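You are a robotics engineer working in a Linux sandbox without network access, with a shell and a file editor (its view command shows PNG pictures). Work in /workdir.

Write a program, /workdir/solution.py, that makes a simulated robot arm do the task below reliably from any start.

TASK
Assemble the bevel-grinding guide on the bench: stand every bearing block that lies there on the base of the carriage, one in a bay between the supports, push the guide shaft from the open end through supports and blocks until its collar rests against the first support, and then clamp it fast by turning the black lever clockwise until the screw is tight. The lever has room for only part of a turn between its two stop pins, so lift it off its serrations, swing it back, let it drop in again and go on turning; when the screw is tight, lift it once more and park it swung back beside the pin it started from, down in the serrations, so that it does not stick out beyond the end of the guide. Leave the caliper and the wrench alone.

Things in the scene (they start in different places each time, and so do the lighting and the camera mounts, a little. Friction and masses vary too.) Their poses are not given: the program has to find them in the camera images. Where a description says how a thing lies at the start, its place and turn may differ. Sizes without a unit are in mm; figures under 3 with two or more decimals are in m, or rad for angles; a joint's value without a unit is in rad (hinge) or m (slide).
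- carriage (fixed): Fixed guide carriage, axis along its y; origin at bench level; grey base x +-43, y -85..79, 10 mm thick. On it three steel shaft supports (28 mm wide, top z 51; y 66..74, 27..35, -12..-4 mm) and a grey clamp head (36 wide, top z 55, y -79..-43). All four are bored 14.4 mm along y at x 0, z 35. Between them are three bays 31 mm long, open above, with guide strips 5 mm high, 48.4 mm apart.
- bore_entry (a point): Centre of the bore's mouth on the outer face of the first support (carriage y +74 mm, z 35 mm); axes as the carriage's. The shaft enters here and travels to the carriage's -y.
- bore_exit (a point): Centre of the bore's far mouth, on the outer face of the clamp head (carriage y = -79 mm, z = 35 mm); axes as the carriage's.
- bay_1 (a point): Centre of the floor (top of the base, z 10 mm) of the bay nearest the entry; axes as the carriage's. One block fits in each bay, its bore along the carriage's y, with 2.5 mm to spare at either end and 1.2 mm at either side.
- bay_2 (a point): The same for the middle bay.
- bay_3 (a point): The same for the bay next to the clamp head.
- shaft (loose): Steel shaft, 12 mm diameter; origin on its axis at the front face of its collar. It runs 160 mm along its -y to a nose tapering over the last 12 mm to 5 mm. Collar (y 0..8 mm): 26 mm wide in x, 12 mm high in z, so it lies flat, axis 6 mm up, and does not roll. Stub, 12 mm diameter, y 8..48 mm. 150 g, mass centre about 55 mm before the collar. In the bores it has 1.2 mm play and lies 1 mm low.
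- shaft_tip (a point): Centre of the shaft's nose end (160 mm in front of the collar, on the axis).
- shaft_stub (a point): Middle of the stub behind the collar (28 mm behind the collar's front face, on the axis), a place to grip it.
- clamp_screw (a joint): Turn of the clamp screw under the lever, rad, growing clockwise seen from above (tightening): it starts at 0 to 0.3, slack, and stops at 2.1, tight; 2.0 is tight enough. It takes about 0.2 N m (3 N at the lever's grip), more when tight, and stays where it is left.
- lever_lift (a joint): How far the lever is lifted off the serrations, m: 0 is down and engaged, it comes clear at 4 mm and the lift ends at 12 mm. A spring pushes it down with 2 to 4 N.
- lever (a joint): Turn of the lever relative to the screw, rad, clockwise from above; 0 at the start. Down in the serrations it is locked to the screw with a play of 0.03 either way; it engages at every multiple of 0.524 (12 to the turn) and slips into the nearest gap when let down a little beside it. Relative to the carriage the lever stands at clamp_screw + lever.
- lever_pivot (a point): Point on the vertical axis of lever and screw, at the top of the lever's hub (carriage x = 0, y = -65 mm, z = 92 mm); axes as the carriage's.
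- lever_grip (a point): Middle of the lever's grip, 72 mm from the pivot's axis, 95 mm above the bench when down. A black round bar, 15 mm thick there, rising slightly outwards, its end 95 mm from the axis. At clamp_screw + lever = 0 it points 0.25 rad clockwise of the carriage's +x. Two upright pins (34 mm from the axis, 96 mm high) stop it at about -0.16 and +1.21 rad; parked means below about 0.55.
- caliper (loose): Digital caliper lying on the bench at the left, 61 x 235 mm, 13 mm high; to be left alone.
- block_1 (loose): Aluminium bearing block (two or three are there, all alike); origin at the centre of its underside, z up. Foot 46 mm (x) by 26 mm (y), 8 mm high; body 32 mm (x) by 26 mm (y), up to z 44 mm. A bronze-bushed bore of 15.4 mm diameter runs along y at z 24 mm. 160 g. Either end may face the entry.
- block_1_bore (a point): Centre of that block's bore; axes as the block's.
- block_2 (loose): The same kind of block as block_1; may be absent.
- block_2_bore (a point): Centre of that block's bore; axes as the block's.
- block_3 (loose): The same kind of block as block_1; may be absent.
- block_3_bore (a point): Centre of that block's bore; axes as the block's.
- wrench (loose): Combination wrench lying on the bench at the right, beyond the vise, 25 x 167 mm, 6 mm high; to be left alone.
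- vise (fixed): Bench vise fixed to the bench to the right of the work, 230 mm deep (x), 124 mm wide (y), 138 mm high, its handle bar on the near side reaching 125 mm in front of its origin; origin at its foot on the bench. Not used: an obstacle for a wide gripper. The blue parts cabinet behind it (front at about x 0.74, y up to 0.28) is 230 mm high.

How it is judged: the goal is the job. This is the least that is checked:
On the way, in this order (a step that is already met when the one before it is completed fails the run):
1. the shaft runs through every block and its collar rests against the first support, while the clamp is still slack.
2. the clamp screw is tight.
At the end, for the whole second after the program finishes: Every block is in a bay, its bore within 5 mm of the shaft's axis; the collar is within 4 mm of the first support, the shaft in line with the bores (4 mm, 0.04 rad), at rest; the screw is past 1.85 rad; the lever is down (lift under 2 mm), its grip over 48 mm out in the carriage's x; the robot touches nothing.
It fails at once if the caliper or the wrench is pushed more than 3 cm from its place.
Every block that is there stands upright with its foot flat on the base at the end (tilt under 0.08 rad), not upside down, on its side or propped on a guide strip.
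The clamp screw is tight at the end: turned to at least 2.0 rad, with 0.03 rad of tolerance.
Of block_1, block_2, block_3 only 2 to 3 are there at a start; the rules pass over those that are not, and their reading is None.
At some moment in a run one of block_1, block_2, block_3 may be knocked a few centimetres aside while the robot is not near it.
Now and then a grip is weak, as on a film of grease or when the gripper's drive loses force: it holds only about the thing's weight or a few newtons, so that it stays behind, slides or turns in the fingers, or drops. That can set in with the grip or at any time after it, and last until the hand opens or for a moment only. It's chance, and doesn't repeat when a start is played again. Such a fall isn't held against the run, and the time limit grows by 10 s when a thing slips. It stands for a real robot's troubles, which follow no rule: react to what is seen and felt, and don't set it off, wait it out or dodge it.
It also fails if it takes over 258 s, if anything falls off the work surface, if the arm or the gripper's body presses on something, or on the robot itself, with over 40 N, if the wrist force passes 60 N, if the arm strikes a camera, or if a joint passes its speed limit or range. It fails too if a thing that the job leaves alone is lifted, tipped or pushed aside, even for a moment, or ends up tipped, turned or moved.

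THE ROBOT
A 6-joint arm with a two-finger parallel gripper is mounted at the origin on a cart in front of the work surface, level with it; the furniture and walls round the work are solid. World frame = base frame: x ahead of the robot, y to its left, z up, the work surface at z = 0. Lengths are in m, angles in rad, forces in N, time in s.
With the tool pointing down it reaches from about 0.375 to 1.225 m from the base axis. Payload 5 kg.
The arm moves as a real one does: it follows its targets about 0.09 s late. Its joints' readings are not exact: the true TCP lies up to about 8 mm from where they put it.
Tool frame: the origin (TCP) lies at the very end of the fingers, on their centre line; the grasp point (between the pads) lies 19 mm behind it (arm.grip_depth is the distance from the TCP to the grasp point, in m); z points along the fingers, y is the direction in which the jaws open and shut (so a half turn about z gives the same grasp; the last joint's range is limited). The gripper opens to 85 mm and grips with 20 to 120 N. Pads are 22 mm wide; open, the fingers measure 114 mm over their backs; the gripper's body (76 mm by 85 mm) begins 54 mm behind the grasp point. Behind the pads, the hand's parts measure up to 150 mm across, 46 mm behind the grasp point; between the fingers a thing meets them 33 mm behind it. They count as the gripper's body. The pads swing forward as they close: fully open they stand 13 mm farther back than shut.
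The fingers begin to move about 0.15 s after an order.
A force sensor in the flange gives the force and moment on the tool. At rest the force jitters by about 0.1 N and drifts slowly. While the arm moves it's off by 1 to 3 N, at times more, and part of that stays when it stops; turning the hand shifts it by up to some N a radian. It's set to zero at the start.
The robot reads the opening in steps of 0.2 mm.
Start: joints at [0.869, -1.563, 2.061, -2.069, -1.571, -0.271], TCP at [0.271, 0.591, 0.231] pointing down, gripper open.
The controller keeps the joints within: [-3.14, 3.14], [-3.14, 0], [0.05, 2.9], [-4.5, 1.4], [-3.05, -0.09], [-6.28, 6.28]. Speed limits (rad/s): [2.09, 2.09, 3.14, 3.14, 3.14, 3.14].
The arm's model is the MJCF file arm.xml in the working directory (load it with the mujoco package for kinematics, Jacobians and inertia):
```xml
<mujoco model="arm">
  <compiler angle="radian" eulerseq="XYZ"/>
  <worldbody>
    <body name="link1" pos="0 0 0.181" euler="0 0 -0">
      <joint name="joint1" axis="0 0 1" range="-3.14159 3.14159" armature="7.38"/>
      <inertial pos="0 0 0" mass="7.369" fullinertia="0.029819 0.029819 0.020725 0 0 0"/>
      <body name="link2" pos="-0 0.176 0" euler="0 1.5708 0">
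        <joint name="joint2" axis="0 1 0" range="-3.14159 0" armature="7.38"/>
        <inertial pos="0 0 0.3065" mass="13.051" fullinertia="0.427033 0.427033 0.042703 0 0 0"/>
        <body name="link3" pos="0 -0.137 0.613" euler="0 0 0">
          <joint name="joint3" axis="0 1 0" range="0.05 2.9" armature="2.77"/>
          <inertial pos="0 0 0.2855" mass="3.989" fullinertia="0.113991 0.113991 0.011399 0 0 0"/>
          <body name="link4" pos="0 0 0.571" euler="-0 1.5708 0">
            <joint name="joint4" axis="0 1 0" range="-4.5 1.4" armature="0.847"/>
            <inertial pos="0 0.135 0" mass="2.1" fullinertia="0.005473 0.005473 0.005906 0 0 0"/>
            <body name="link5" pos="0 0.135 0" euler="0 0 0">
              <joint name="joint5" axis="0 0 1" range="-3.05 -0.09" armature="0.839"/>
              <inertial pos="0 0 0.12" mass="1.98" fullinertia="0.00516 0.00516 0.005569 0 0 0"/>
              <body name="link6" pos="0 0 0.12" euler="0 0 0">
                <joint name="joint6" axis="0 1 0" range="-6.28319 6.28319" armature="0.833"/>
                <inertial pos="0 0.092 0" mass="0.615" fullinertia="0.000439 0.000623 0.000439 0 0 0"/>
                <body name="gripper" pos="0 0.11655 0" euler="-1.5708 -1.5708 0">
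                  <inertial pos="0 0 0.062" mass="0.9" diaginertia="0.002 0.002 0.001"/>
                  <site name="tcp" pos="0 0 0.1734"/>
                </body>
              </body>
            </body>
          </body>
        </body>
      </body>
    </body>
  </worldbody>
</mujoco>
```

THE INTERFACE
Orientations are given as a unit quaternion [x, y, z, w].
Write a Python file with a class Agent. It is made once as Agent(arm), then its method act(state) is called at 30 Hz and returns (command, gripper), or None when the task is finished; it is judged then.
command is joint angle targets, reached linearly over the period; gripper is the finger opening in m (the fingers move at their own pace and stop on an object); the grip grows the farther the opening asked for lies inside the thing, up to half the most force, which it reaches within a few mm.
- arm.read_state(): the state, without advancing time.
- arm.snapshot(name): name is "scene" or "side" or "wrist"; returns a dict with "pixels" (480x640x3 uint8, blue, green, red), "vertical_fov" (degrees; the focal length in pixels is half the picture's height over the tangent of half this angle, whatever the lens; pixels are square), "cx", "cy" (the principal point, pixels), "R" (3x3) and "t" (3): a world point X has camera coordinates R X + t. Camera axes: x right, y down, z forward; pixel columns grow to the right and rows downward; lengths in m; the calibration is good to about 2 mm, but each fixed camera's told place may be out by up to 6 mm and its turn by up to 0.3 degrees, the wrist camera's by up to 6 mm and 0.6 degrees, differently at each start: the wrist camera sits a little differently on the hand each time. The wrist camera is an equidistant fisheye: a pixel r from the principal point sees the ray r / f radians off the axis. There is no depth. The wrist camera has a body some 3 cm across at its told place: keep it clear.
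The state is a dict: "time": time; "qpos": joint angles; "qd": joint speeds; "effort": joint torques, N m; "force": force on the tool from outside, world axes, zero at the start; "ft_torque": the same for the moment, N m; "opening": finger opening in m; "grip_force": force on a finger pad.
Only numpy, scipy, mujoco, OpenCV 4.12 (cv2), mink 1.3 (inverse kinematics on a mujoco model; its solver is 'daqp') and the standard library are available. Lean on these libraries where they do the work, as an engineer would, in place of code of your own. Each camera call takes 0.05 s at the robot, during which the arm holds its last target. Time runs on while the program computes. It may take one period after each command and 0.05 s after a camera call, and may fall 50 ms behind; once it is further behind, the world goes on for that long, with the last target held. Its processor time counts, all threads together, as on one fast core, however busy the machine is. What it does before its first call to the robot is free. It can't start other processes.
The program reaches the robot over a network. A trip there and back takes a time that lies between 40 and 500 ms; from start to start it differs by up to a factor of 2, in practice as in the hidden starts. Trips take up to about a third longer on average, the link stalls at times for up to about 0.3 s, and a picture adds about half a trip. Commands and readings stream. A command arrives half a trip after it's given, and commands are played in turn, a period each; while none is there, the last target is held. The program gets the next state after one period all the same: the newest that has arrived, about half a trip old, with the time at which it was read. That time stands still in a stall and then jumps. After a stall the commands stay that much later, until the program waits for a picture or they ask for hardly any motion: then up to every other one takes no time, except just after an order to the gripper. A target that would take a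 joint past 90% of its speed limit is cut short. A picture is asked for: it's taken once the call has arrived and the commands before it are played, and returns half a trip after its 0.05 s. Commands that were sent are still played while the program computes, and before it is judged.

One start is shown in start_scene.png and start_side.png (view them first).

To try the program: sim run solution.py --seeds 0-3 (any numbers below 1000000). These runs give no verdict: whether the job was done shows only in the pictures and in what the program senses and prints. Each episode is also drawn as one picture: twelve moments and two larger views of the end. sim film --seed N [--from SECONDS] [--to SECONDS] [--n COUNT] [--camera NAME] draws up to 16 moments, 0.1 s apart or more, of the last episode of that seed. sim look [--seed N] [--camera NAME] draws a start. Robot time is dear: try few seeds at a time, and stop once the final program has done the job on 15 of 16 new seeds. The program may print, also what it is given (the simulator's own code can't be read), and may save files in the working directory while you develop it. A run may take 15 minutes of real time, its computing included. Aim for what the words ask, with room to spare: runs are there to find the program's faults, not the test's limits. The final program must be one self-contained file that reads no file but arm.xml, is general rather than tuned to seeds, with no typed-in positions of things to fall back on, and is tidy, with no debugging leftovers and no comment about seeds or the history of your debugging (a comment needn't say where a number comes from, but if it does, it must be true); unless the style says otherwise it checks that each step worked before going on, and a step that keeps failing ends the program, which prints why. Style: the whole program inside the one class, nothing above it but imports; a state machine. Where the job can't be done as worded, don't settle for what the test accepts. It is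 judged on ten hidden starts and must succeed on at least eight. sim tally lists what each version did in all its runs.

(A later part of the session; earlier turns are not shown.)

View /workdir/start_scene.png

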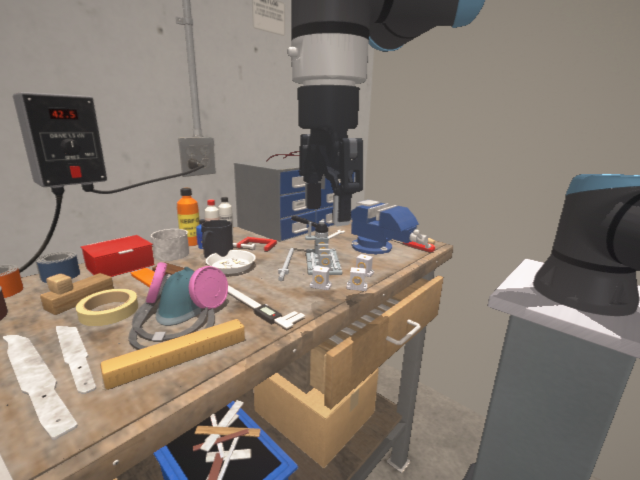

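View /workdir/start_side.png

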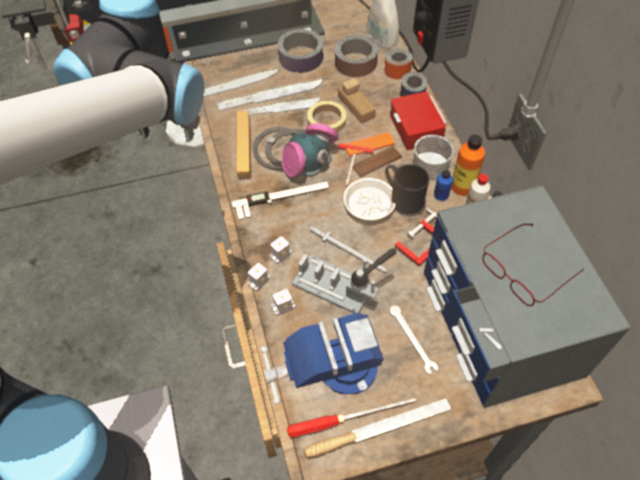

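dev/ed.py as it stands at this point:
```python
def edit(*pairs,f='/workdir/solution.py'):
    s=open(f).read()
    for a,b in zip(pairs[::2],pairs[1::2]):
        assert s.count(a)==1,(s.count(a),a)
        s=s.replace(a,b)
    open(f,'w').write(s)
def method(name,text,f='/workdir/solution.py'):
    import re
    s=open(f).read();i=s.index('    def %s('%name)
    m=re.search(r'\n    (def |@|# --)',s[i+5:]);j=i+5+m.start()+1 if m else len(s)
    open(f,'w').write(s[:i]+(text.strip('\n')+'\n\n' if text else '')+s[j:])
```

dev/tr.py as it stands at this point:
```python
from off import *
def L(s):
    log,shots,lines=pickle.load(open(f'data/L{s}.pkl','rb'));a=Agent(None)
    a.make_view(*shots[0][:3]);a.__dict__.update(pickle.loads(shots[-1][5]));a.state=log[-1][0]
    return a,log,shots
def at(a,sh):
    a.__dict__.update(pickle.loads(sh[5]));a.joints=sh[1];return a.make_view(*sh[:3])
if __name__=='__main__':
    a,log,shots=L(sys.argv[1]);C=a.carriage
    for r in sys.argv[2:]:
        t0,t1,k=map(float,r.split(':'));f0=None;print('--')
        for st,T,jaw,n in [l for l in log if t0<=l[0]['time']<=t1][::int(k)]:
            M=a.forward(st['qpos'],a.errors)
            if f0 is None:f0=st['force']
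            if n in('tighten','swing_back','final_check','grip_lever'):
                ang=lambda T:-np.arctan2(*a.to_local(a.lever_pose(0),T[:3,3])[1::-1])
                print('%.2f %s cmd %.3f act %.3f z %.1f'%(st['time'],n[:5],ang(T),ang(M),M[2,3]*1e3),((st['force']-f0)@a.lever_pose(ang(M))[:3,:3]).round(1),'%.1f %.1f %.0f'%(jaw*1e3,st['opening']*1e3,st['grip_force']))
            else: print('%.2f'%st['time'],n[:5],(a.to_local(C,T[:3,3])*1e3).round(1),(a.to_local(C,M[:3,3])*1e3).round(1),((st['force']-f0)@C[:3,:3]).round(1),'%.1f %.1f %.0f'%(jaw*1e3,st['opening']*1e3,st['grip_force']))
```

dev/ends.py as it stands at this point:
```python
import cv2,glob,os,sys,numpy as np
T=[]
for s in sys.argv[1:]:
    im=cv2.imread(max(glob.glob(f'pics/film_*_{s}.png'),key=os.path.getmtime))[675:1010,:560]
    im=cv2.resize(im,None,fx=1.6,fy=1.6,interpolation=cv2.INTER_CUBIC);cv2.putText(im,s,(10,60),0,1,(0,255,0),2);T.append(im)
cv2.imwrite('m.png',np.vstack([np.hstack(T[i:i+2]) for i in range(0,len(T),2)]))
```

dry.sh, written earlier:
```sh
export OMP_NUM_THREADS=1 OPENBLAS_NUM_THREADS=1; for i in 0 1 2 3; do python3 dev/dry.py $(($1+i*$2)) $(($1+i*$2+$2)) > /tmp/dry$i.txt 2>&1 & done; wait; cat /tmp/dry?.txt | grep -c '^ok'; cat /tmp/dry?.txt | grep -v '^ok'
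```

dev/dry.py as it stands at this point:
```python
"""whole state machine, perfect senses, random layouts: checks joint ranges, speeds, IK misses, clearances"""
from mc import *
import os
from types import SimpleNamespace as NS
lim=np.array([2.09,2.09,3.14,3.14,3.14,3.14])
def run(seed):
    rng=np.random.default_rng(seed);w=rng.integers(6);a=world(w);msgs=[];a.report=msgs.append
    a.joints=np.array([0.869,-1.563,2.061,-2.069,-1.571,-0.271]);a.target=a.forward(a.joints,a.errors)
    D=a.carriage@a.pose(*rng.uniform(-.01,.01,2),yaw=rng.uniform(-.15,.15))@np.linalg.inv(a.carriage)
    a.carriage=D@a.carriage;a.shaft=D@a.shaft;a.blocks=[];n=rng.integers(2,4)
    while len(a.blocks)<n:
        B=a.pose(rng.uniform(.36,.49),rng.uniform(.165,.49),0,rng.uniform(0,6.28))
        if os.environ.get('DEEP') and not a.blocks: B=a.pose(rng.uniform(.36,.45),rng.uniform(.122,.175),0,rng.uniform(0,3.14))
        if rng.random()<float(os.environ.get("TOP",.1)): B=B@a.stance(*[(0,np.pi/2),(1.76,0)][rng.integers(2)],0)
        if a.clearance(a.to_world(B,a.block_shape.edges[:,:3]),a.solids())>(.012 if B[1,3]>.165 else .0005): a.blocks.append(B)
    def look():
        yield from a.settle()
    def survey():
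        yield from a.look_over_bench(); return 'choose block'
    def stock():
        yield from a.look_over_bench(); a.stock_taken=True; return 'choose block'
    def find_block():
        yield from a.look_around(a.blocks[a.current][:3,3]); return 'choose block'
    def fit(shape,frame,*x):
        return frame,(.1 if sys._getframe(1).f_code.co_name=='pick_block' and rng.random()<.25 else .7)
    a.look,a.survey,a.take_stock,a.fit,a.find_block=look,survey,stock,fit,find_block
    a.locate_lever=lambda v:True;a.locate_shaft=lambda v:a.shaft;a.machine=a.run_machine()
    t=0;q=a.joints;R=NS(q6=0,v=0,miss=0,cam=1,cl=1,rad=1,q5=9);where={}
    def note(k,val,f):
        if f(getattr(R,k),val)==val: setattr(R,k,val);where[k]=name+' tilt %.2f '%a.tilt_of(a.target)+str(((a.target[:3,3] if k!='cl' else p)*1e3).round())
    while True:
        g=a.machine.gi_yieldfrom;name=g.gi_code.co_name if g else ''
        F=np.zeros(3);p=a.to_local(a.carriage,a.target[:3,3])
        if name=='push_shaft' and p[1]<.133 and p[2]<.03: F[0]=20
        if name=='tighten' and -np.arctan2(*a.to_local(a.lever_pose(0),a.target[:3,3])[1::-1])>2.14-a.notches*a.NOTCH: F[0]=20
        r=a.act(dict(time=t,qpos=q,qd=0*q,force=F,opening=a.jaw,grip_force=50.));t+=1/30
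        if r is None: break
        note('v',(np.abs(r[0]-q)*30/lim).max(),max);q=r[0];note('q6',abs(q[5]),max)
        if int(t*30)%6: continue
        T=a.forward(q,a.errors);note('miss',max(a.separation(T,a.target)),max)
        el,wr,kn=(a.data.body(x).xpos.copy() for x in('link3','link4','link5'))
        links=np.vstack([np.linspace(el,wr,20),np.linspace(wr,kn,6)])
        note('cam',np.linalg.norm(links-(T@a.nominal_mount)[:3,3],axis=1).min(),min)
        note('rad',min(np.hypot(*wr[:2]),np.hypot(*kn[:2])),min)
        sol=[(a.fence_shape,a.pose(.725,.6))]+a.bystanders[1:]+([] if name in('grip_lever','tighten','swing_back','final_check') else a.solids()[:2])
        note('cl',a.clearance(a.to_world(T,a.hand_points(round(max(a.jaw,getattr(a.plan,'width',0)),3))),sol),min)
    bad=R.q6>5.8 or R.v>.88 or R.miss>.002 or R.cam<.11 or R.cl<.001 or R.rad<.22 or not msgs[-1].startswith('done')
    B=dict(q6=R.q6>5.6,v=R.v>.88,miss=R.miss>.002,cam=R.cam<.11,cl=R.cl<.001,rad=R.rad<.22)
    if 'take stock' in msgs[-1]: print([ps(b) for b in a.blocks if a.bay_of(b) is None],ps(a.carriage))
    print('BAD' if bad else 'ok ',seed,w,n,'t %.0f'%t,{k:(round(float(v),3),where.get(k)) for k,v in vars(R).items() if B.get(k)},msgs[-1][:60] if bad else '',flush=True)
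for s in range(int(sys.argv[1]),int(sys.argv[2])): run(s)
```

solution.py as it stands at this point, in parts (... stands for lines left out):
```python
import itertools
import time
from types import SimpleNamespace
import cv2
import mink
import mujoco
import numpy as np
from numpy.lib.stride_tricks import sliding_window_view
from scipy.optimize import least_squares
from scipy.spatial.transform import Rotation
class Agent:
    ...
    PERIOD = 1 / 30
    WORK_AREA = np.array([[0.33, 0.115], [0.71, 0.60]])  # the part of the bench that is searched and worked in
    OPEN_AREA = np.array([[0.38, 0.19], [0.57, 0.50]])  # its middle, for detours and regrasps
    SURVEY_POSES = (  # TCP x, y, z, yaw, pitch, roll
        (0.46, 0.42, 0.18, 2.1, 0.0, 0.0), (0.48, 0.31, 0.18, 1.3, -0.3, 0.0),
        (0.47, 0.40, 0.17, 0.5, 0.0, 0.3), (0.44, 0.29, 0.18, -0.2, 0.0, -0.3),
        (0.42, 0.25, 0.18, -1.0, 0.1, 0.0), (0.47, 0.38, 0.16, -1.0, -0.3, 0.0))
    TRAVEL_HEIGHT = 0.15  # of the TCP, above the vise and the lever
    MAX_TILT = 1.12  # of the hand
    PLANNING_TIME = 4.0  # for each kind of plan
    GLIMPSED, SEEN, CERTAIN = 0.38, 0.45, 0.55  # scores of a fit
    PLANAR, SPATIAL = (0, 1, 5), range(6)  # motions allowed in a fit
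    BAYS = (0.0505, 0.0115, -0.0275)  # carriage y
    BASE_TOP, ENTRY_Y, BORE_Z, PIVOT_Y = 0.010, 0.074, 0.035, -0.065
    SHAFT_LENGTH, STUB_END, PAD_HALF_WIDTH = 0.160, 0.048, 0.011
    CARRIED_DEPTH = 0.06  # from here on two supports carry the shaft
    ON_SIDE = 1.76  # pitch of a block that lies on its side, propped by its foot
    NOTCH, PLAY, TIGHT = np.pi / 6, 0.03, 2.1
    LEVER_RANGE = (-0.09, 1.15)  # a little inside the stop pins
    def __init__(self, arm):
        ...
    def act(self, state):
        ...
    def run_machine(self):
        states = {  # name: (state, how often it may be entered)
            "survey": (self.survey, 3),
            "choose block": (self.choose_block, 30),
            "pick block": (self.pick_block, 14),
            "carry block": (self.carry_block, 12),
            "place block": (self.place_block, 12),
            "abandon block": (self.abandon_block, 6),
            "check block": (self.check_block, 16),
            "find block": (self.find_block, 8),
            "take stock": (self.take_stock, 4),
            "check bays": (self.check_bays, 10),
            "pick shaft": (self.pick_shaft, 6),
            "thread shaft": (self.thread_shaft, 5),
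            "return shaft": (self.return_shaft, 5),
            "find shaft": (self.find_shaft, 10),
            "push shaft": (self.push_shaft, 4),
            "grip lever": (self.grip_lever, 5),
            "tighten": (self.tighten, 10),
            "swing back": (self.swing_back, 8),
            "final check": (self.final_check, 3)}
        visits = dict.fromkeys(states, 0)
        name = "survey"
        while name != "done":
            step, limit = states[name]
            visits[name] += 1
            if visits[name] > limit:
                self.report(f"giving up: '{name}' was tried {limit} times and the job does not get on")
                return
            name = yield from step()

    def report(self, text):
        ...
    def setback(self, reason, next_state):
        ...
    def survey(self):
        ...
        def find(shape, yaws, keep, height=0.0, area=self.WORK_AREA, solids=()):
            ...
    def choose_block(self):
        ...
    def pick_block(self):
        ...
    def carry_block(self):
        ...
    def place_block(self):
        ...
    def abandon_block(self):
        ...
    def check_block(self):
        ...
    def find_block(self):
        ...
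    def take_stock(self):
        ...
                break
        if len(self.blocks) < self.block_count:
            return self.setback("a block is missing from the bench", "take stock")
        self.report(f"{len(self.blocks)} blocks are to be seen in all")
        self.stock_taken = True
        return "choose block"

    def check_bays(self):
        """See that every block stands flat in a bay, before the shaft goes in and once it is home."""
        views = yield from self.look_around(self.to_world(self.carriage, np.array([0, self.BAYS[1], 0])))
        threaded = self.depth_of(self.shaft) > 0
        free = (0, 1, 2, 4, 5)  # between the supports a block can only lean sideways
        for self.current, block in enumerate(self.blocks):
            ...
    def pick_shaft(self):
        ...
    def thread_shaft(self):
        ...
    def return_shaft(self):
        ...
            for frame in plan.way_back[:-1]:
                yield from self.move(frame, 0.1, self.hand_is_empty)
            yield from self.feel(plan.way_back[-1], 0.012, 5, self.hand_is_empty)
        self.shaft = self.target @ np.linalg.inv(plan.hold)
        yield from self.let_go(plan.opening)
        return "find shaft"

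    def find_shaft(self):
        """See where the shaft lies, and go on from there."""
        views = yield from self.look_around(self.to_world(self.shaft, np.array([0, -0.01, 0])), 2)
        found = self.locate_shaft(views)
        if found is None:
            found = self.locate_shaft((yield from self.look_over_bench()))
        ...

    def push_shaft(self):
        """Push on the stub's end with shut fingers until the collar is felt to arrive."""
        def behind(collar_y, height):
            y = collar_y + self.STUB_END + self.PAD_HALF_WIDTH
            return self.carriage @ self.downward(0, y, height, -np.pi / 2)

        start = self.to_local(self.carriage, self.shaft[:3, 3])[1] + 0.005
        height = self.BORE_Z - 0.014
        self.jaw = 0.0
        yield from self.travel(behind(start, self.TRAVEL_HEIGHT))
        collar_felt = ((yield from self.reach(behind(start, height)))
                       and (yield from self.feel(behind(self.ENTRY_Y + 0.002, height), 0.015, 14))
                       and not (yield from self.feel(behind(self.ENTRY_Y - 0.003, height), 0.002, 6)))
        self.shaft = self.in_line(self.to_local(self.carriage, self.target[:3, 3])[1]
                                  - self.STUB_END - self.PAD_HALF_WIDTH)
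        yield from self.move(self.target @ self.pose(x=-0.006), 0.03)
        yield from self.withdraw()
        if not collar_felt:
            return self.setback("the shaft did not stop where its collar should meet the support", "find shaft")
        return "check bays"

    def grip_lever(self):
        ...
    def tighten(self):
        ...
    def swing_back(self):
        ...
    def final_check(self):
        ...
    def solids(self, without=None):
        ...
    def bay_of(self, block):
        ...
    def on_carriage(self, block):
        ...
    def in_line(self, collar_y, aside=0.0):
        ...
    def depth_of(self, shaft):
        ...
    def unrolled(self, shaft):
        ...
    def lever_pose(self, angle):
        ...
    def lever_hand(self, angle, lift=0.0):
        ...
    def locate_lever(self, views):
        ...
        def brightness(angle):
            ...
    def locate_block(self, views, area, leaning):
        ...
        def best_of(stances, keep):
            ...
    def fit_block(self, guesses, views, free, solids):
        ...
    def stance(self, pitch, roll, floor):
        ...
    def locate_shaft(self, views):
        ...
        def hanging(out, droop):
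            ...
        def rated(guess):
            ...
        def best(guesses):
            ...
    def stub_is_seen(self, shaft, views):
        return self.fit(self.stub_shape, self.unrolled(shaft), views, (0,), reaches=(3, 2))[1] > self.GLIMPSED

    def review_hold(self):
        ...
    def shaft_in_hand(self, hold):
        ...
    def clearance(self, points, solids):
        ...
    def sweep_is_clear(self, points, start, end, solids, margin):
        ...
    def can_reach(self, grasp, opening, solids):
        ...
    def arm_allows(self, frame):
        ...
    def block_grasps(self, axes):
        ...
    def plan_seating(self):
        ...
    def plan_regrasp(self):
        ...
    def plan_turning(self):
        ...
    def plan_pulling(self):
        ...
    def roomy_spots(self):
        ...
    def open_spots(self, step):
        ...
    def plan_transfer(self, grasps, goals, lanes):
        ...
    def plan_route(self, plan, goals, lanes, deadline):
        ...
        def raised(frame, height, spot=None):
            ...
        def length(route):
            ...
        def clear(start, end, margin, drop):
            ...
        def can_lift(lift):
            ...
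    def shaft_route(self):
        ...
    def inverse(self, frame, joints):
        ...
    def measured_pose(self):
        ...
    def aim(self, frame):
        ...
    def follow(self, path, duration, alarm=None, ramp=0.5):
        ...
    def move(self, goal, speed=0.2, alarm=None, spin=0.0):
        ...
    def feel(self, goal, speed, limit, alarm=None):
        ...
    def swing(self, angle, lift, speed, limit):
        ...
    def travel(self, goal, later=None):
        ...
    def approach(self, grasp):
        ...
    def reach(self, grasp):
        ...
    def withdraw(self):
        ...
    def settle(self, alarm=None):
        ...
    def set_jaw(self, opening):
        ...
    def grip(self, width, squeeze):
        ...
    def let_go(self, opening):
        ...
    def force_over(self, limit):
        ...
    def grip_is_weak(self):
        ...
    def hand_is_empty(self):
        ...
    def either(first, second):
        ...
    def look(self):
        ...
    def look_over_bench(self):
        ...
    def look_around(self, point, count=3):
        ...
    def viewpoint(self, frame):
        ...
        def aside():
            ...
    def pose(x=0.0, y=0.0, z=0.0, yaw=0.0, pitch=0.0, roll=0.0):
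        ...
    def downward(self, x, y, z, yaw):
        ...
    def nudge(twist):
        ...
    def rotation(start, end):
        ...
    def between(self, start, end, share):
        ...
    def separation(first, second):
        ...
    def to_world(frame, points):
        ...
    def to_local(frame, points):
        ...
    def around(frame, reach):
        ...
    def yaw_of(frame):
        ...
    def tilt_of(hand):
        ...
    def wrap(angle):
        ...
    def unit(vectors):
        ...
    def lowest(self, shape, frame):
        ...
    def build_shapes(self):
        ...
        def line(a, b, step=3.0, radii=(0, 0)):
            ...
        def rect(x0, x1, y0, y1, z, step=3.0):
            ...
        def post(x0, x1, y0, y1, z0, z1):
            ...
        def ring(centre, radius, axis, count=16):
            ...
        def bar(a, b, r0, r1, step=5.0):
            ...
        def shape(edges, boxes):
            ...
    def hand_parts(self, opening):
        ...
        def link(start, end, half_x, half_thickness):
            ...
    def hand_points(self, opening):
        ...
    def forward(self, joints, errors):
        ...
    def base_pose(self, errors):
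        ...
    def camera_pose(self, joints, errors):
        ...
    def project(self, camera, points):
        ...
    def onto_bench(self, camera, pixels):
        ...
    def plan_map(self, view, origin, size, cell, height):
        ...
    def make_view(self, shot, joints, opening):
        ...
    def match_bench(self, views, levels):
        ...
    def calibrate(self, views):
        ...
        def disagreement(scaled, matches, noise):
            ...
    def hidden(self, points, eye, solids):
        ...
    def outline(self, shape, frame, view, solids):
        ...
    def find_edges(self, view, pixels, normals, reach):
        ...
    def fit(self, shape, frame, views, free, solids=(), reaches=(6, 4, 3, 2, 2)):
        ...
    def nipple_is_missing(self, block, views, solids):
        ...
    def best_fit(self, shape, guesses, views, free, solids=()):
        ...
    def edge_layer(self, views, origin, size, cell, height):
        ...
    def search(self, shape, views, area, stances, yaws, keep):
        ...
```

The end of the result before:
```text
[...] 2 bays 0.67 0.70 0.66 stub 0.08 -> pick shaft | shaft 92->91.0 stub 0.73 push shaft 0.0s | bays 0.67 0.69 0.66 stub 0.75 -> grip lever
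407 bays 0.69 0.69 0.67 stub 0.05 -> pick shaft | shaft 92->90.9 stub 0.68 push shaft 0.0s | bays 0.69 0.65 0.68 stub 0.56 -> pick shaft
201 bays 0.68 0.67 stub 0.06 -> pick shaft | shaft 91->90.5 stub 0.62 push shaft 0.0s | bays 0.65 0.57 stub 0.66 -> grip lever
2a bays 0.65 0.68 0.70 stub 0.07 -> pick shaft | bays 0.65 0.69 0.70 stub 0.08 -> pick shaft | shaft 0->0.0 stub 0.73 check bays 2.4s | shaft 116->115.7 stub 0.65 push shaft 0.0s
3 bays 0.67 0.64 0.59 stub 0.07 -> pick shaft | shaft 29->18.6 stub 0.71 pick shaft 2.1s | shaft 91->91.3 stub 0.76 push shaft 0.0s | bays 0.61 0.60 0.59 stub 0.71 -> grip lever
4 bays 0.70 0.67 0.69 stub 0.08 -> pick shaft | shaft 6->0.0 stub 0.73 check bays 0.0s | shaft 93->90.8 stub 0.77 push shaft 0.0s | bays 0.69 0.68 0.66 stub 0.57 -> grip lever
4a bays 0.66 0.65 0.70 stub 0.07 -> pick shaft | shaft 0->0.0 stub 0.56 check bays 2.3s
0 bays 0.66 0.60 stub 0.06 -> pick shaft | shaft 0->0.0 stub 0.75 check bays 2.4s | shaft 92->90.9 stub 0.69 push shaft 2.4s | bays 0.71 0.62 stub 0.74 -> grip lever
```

```bash
cd /workdir/dev && python3 - <<'E'
from ed import *
edit("reaches=(3, 2))[1] > self.GLIMPSED","reaches=(3, 2))[1] > 0.3")
E
cd ..; cat > dev/p10.py <<'E'
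from tr import *
for n in ('407','405','0'):
    a,log,shots=L(n);C=np.linalg.inv(a.carriage)
    V=[at(a,s) for s in [s for s in shots if s[4]=='find_shaft'][-2:]]
    f=a.locate_shaft(V);print(n,'home, general search: depth %.1f'%(1e3*a.depth_of(f)))
    V=[at(a,s) for s in [s for s in shots if s[4]=='check_bays'][:3]];a.shaft=a.in_line(a.ENTRY_Y)
    f=a.locate_shaft(V);print(n,'believed home but absent:',None if f is None else (a.depth_of(f),ps(C@f)))
E
python3 dev/p10.py; sed -i 's/def fit(shape,frame,\*x):/def fit(shape,frame,*x,**k):/' dev/dry.py; TOP=0 bash dev/dry.sh 5000 6
```

```text
407 home, general search: depth 160.5
407 believed home but absent: (0, '[92.  70.6  6. ][9.61 0.   0.  ]')
405 home, general search: depth 160.6
405 believed home but absent: (0, '[103.3  77.6   6. ][1.43 0.   0.  ]')
0 home, general search: depth 166.1
0 believed home but absent: (0, '[106.7  92.3   6. ][6.49 0.   0.  ]')
24
```

```bash
cd /workdir/dev && python3 - <<'E'
from ed import *
edit("start = self.to_local(self.carriage, self.shaft[:3, 3])[1] + 0.005","start = max(self.to_local(self.carriage, self.shaft[:3, 3])[1], self.ENTRY_Y) + 0.011")
E
cd ..; md5sum solution.py; sim run solution.py --seeds 500-503 | tee final6.txt; sim tally | tail -1; python3 dev/ends.py 500 501 502 503
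```

View /workdir/m.png

```text
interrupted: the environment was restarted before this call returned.
```

```text
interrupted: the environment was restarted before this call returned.
```

Call bash:
```json
{"restart": true}
```

```bash
cd /workdir; md5sum solution.py; grep -n "start = max(self.to_local\|\[1\] + 0.005\|> 0.3$" solution.py; python3 -c "import solution; print('imports ok')"; cat final6.txt 2>/dev/null; ls -t pics | head -3; pgrep -af "sim run"; timeout 20 sim tally | tail -8
```

```text
977cce10b5e6d5020d6e87536d4cbea8  solution.py
363:        start = max(self.to_local(self.carriage, self.shaft[:3, 3])[1], self.ENTRY_Y) + 0.011
580:        return self.fit(self.stub_shape, self.unrolled(shaft), views, (0,), reaches=(3, 2))[1] > 0.3
imports ok
film_62_407.png
film_62_405.png
part_12_407.png
version 13, solution.py: 4 runs, on seeds 100-103; peak wrist force 105 N, highest fall 1 mm, largest shift of a thing to be left alone 0 mm
version 14, solution.py: 4 runs, on seeds 102,200-202; peak wrist force 14 N, highest fall 0 mm, largest shift of a thing to be left alone 24 mm
version 15, dev/dbg.py: 1 runs, on seeds 201; peak wrist force 1 N, highest fall 0 mm, largest shift of a thing to be left alone 0 mm
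version 16, solution.py: 4 runs, on seeds 201,300-302; peak wrist force 14 N, highest fall 0 mm, largest shift of a thing to be left alone 0 mm
version 17, dev/dbg.py: 1 runs, on seeds 201; peak wrist force 14 N, highest fall 0 mm, largest shift of a thing to be left alone 0 mm
version 18, solution.py: 8 runs, on seeds 400-407; peak wrist force 29 N, highest fall 730 mm, largest shift of a thing to be left alone 0 mm
version 19, dev/dbg.py: 2 runs, on seeds 405,407; peak wrist force 11 N, highest fall 1 mm, largest shift of a thing to be left alone 0 mm
version 20, solution.py as it stands: 4 runs, on seeds 500-503; peak wrist force 19 N, highest fall 1 mm, largest shift of a thing to be left alone 0 mm
```

```bash
cd /workdir; for s in 500 501 502 503; do timeout 20 sim film --seed $s --n 4 --camera wrist; done; (timeout 480 sim run solution.py --seeds 504-507 > final7.txt 2>&1 &) ; ls -t pics | head -5
```

```text
picture: /workdir/pics/part_13_500.png
picture: /workdir/pics/part_14_501.png
picture: /workdir/pics/part_15_502.png
picture: /workdir/pics/part_16_503.png
part_16_503.png
part_15_502.png
part_14_501.png
part_13_500.png
film_62_407.png
```

```bash
cd /workdir; python3 - <<'E'
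import cv2,glob,numpy as np
T=[]
for s in range(500,504):
    im=cv2.imread(glob.glob(f'pics/part_*_{s}.png')[0]);h,w=im.shape[:2]
    a=cv2.resize(im[:h//2,w//4:w//2],(360,540));b=cv2.resize(im[h//2:,w//2:],(720,540));t=np.hstack([a,b]);cv2.putText(t,str(s),(10,60),0,1,(0,255,0),2);T.append(t)
cv2.imwrite('m.png',np.vstack([np.hstack(T[:2]),np.hstack(T[2:])]))
E
awk 'length>120{print "long line "FNR}' solution.py; grep -n -i "seed\|debug\|pickle\|open(\|collar_felt" solution.py; grep -n "^[a-zA-Z]" solution.py; for m in $(grep -oP '^    def \K\w+' solution.py); do [ $(grep -c "\b$m\b" solution.py) -lt 2 ] && echo "only defined: $m"; done
```

View /workdir/m.png

```text
367:        collar_felt = ((yield from self.reach(behind(start, height)))
374:        if not collar_felt:
1:import itertools
2:import time
3:from types import SimpleNamespace
5:import cv2
6:import mink
7:import mujoco
8:import numpy as np
9:from numpy.lib.stride_tricks import sliding_window_view
10:from scipy.optimize import least_squares
11:from scipy.spatial.transform import Rotation
14:class Agent:
only defined: __init__
only defined: act
```

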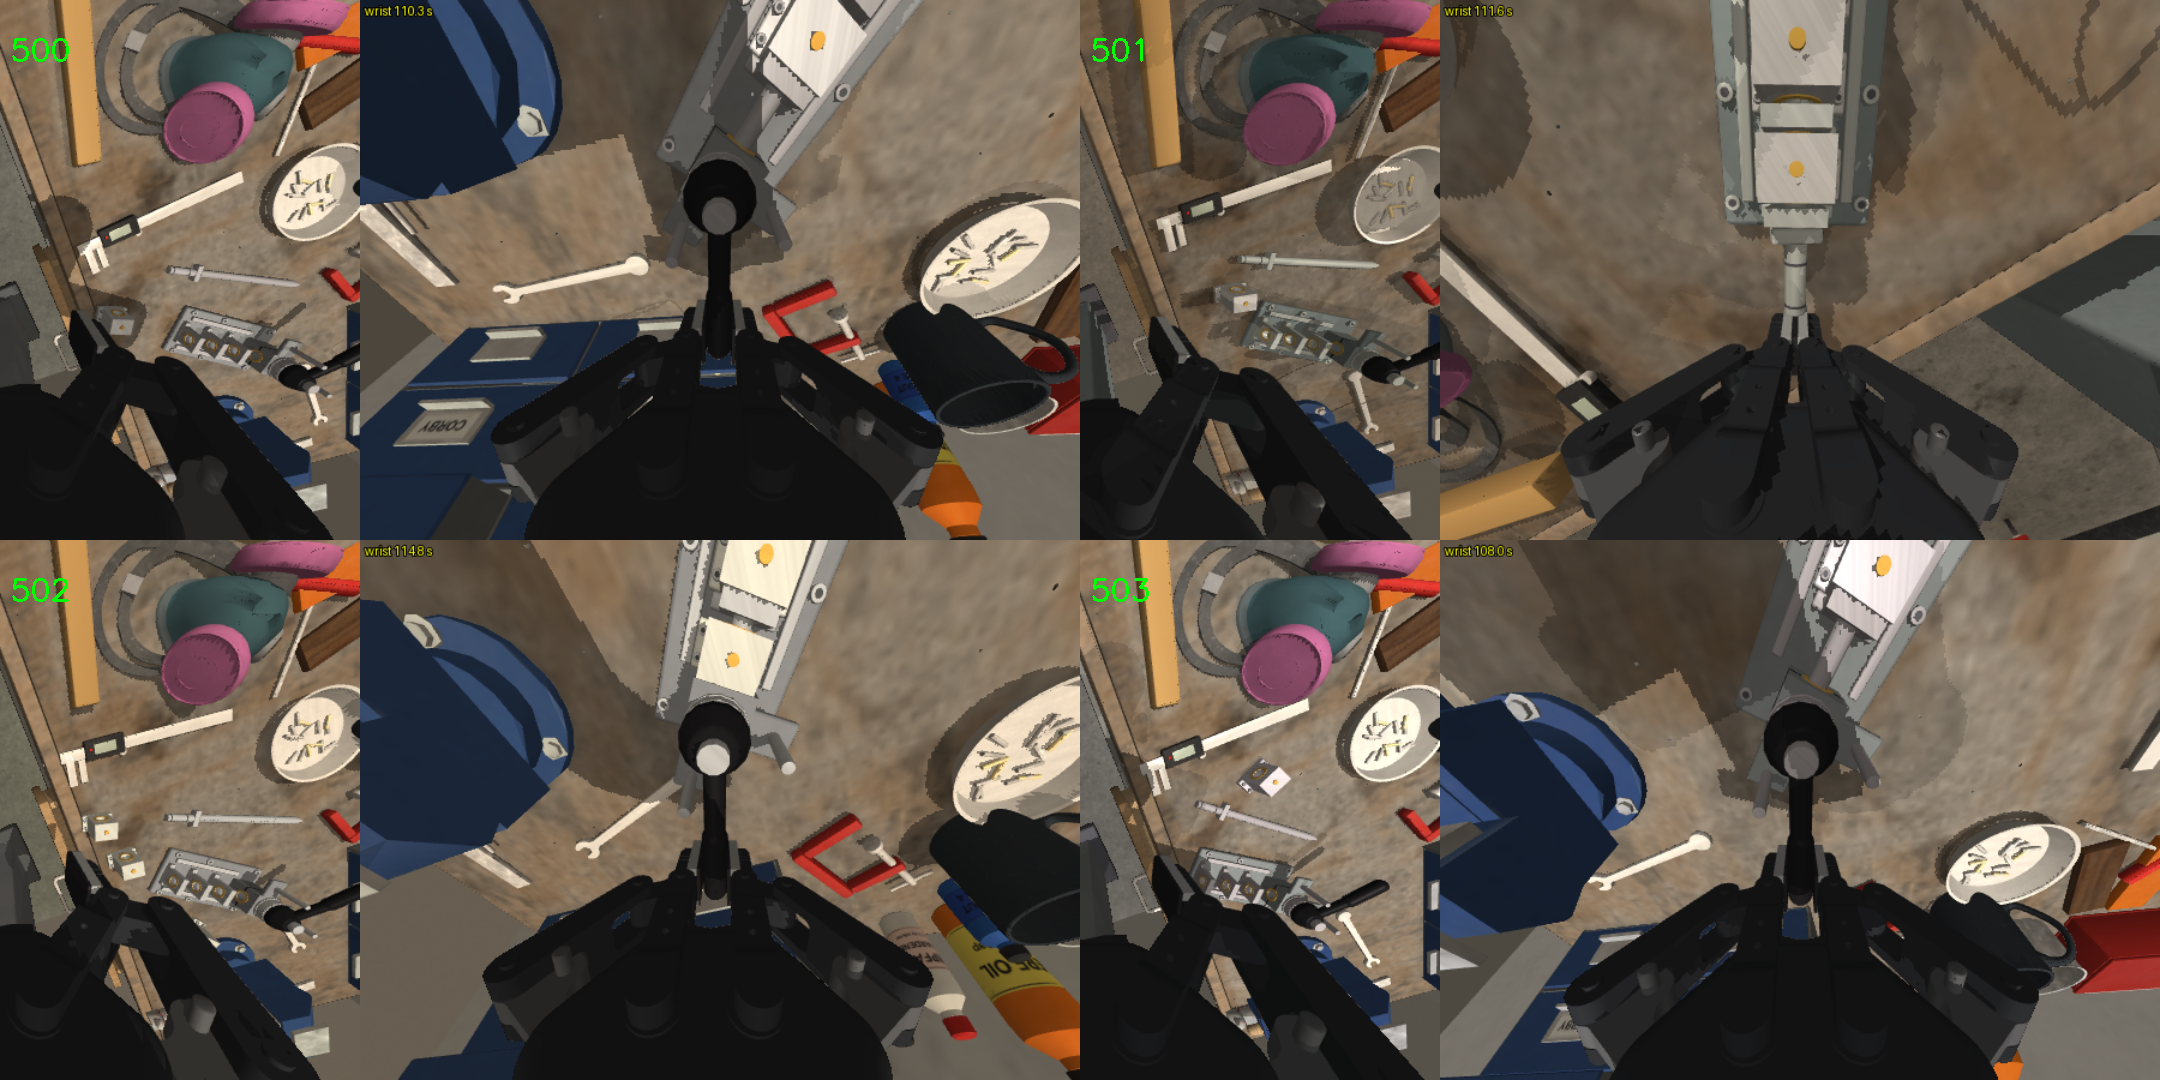

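```bash
cd /workdir; for i in $(seq 1 220); do grep -q '^4 run' final7.txt && break; sleep 2; done; cat final7.txt; timeout 15 sim tally | tail -1; python3 dev/ends.py 504 505 506 507
```

View /workdir/m.png

```text
seed 504: ran (132.75 s, 4.22 s of it while the program computed)
  peaks (forces smoothed over 0.04 s; joint_speed as a share of its limit): {'wrist_N': 15.29, 'joint_speed': 0.79}
  printed:
       9.4 s  found the carriage, the shaft and 3 blocks
      26.6 s  a block stands in bay 1
      41.9 s  a block stands in bay 2
      55.7 s  a block stands in bay 3
      94.3 s  the shaft is home
     103.4 s  the lever is at the far pin
     114.8 s  the screw is tight with the lever at 1.11 rad
     123.3 s  the screw is tight with the lever at 0.06 rad
     131.4 s  done: the lever is parked at 0.00 rad, lift -0.6 mm
seed 505: ran (133.92 s, 4.42 s of it while the program computed)
  peaks (forces smoothed over 0.04 s; joint_speed as a share of its limit): {'wrist_N': 13.09, 'joint_speed': 0.79}
  printed:
       9.5 s  found the carriage, the shaft and 3 blocks
      28.8 s  a block stands in bay 1
      43.5 s  a block stands in bay 2
      57.5 s  a block stands in bay 3
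      94.6 s  the shaft is home
     104.3 s  the lever is at the far pin
     115.7 s  the screw is tight with the lever at 1.11 rad
     124.1 s  the screw is tight with the lever at 0.06 rad
     132.6 s  done: the lever is parked at 0.00 rad, lift -0.4 mm
seed 506: ran (135.95 s, 4.0 s of it while the program computed)
  peaks (forces smoothed over 0.04 s; joint_speed as a share of its limit): {'wrist_N': 13.6, 'joint_speed': 0.79}
  printed:
       9.8 s  found the carriage, the shaft and 3 blocks
      30.7 s  a block stands in bay 2
      44.5 s  a block stands in bay 1
      58.4 s  a block stands in bay 3
      97.1 s  the shaft is home
     106.2 s  the lever is at the far pin
     117.6 s  the screw is tight with the lever at 1.11 rad
     126.3 s  the screw is tight with the lever at 0.06 rad
     134.6 s  done: the lever is parked at 0.00 rad, lift -0.5 mm
seed 507: ran (151.9 s, 5.22 s of it while the program computed)
  peaks (forces smoothed over 0.04 s; joint_speed as a share of its limit): {'wrist_N': 12.88, 'joint_speed': 0.79}
  printed:
       9.5 s  found the carriage, the shaft and 3 blocks
      21.6 s  the block has slid 3 mm in the fingers
      28.8 s  a block stands in bay 1
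      44.3 s  a block stands in bay 2
      45.8 s  the block is not where it was
      48.9 s  found the block again, tilted 0.00 rad
      55.5 s  the block has slipped in the fingers
      60.4 s  found the block again, tilted 0.00 rad
      74.4 s  a block stands in bay 3
     112.4 s  the shaft is home
     121.8 s  the lever is at the far pin
     133.5 s  the screw is tight with the lever at 1.12 rad
     142.3 s  the screw is tight with the lever at 0.06 rad
     150.6 s  done: the lever is parked at 0.00 rad, lift -0.5 mm
seed 504 drawn, picture: /workdir/pics/film_70_504.png
seed 505 drawn, picture: /workdir/pics/film_70_505.png
seed 506 drawn, picture: /workdir/pics/film_70_506.png
seed 507 drawn, picture: /workdir/pics/film_70_507.png
4 run
version 20, solution.py as it stands: 8 runs, on seeds 500-507; peak wrist force 19 N, highest fall 1 mm, largest shift of a thing to be left alone 0 mm
```

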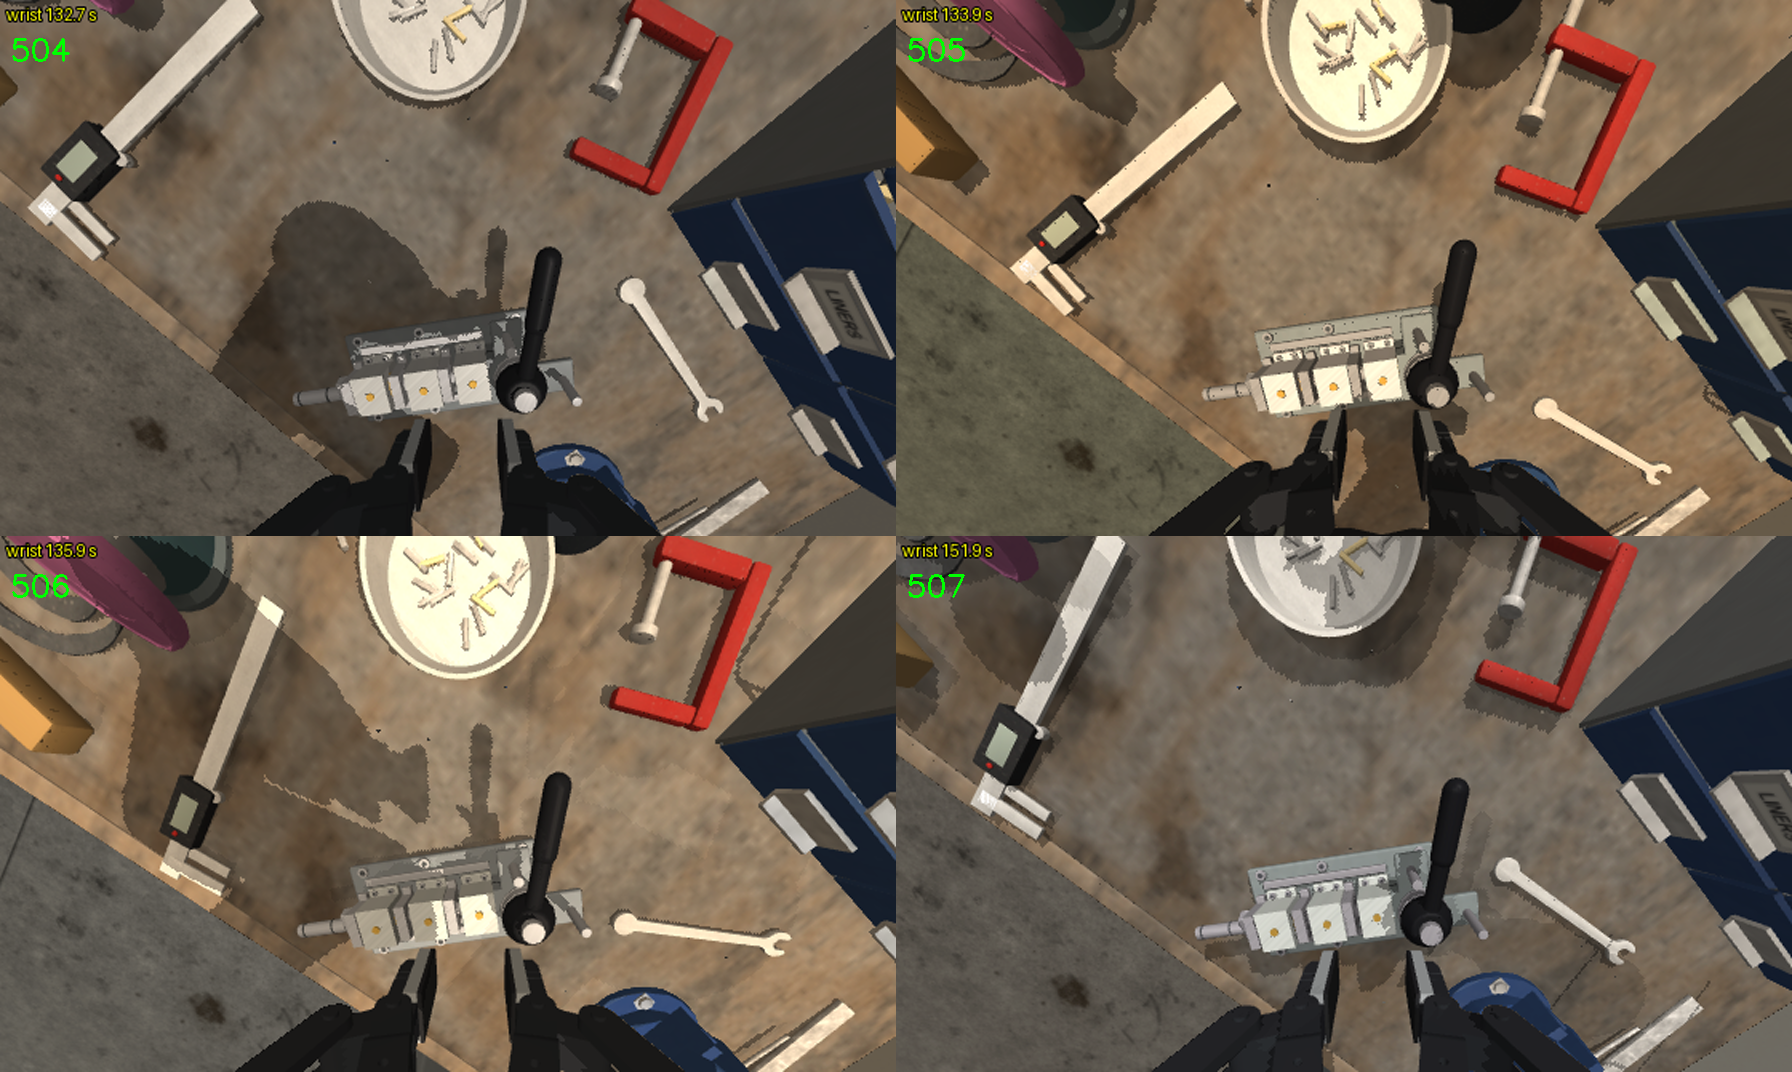

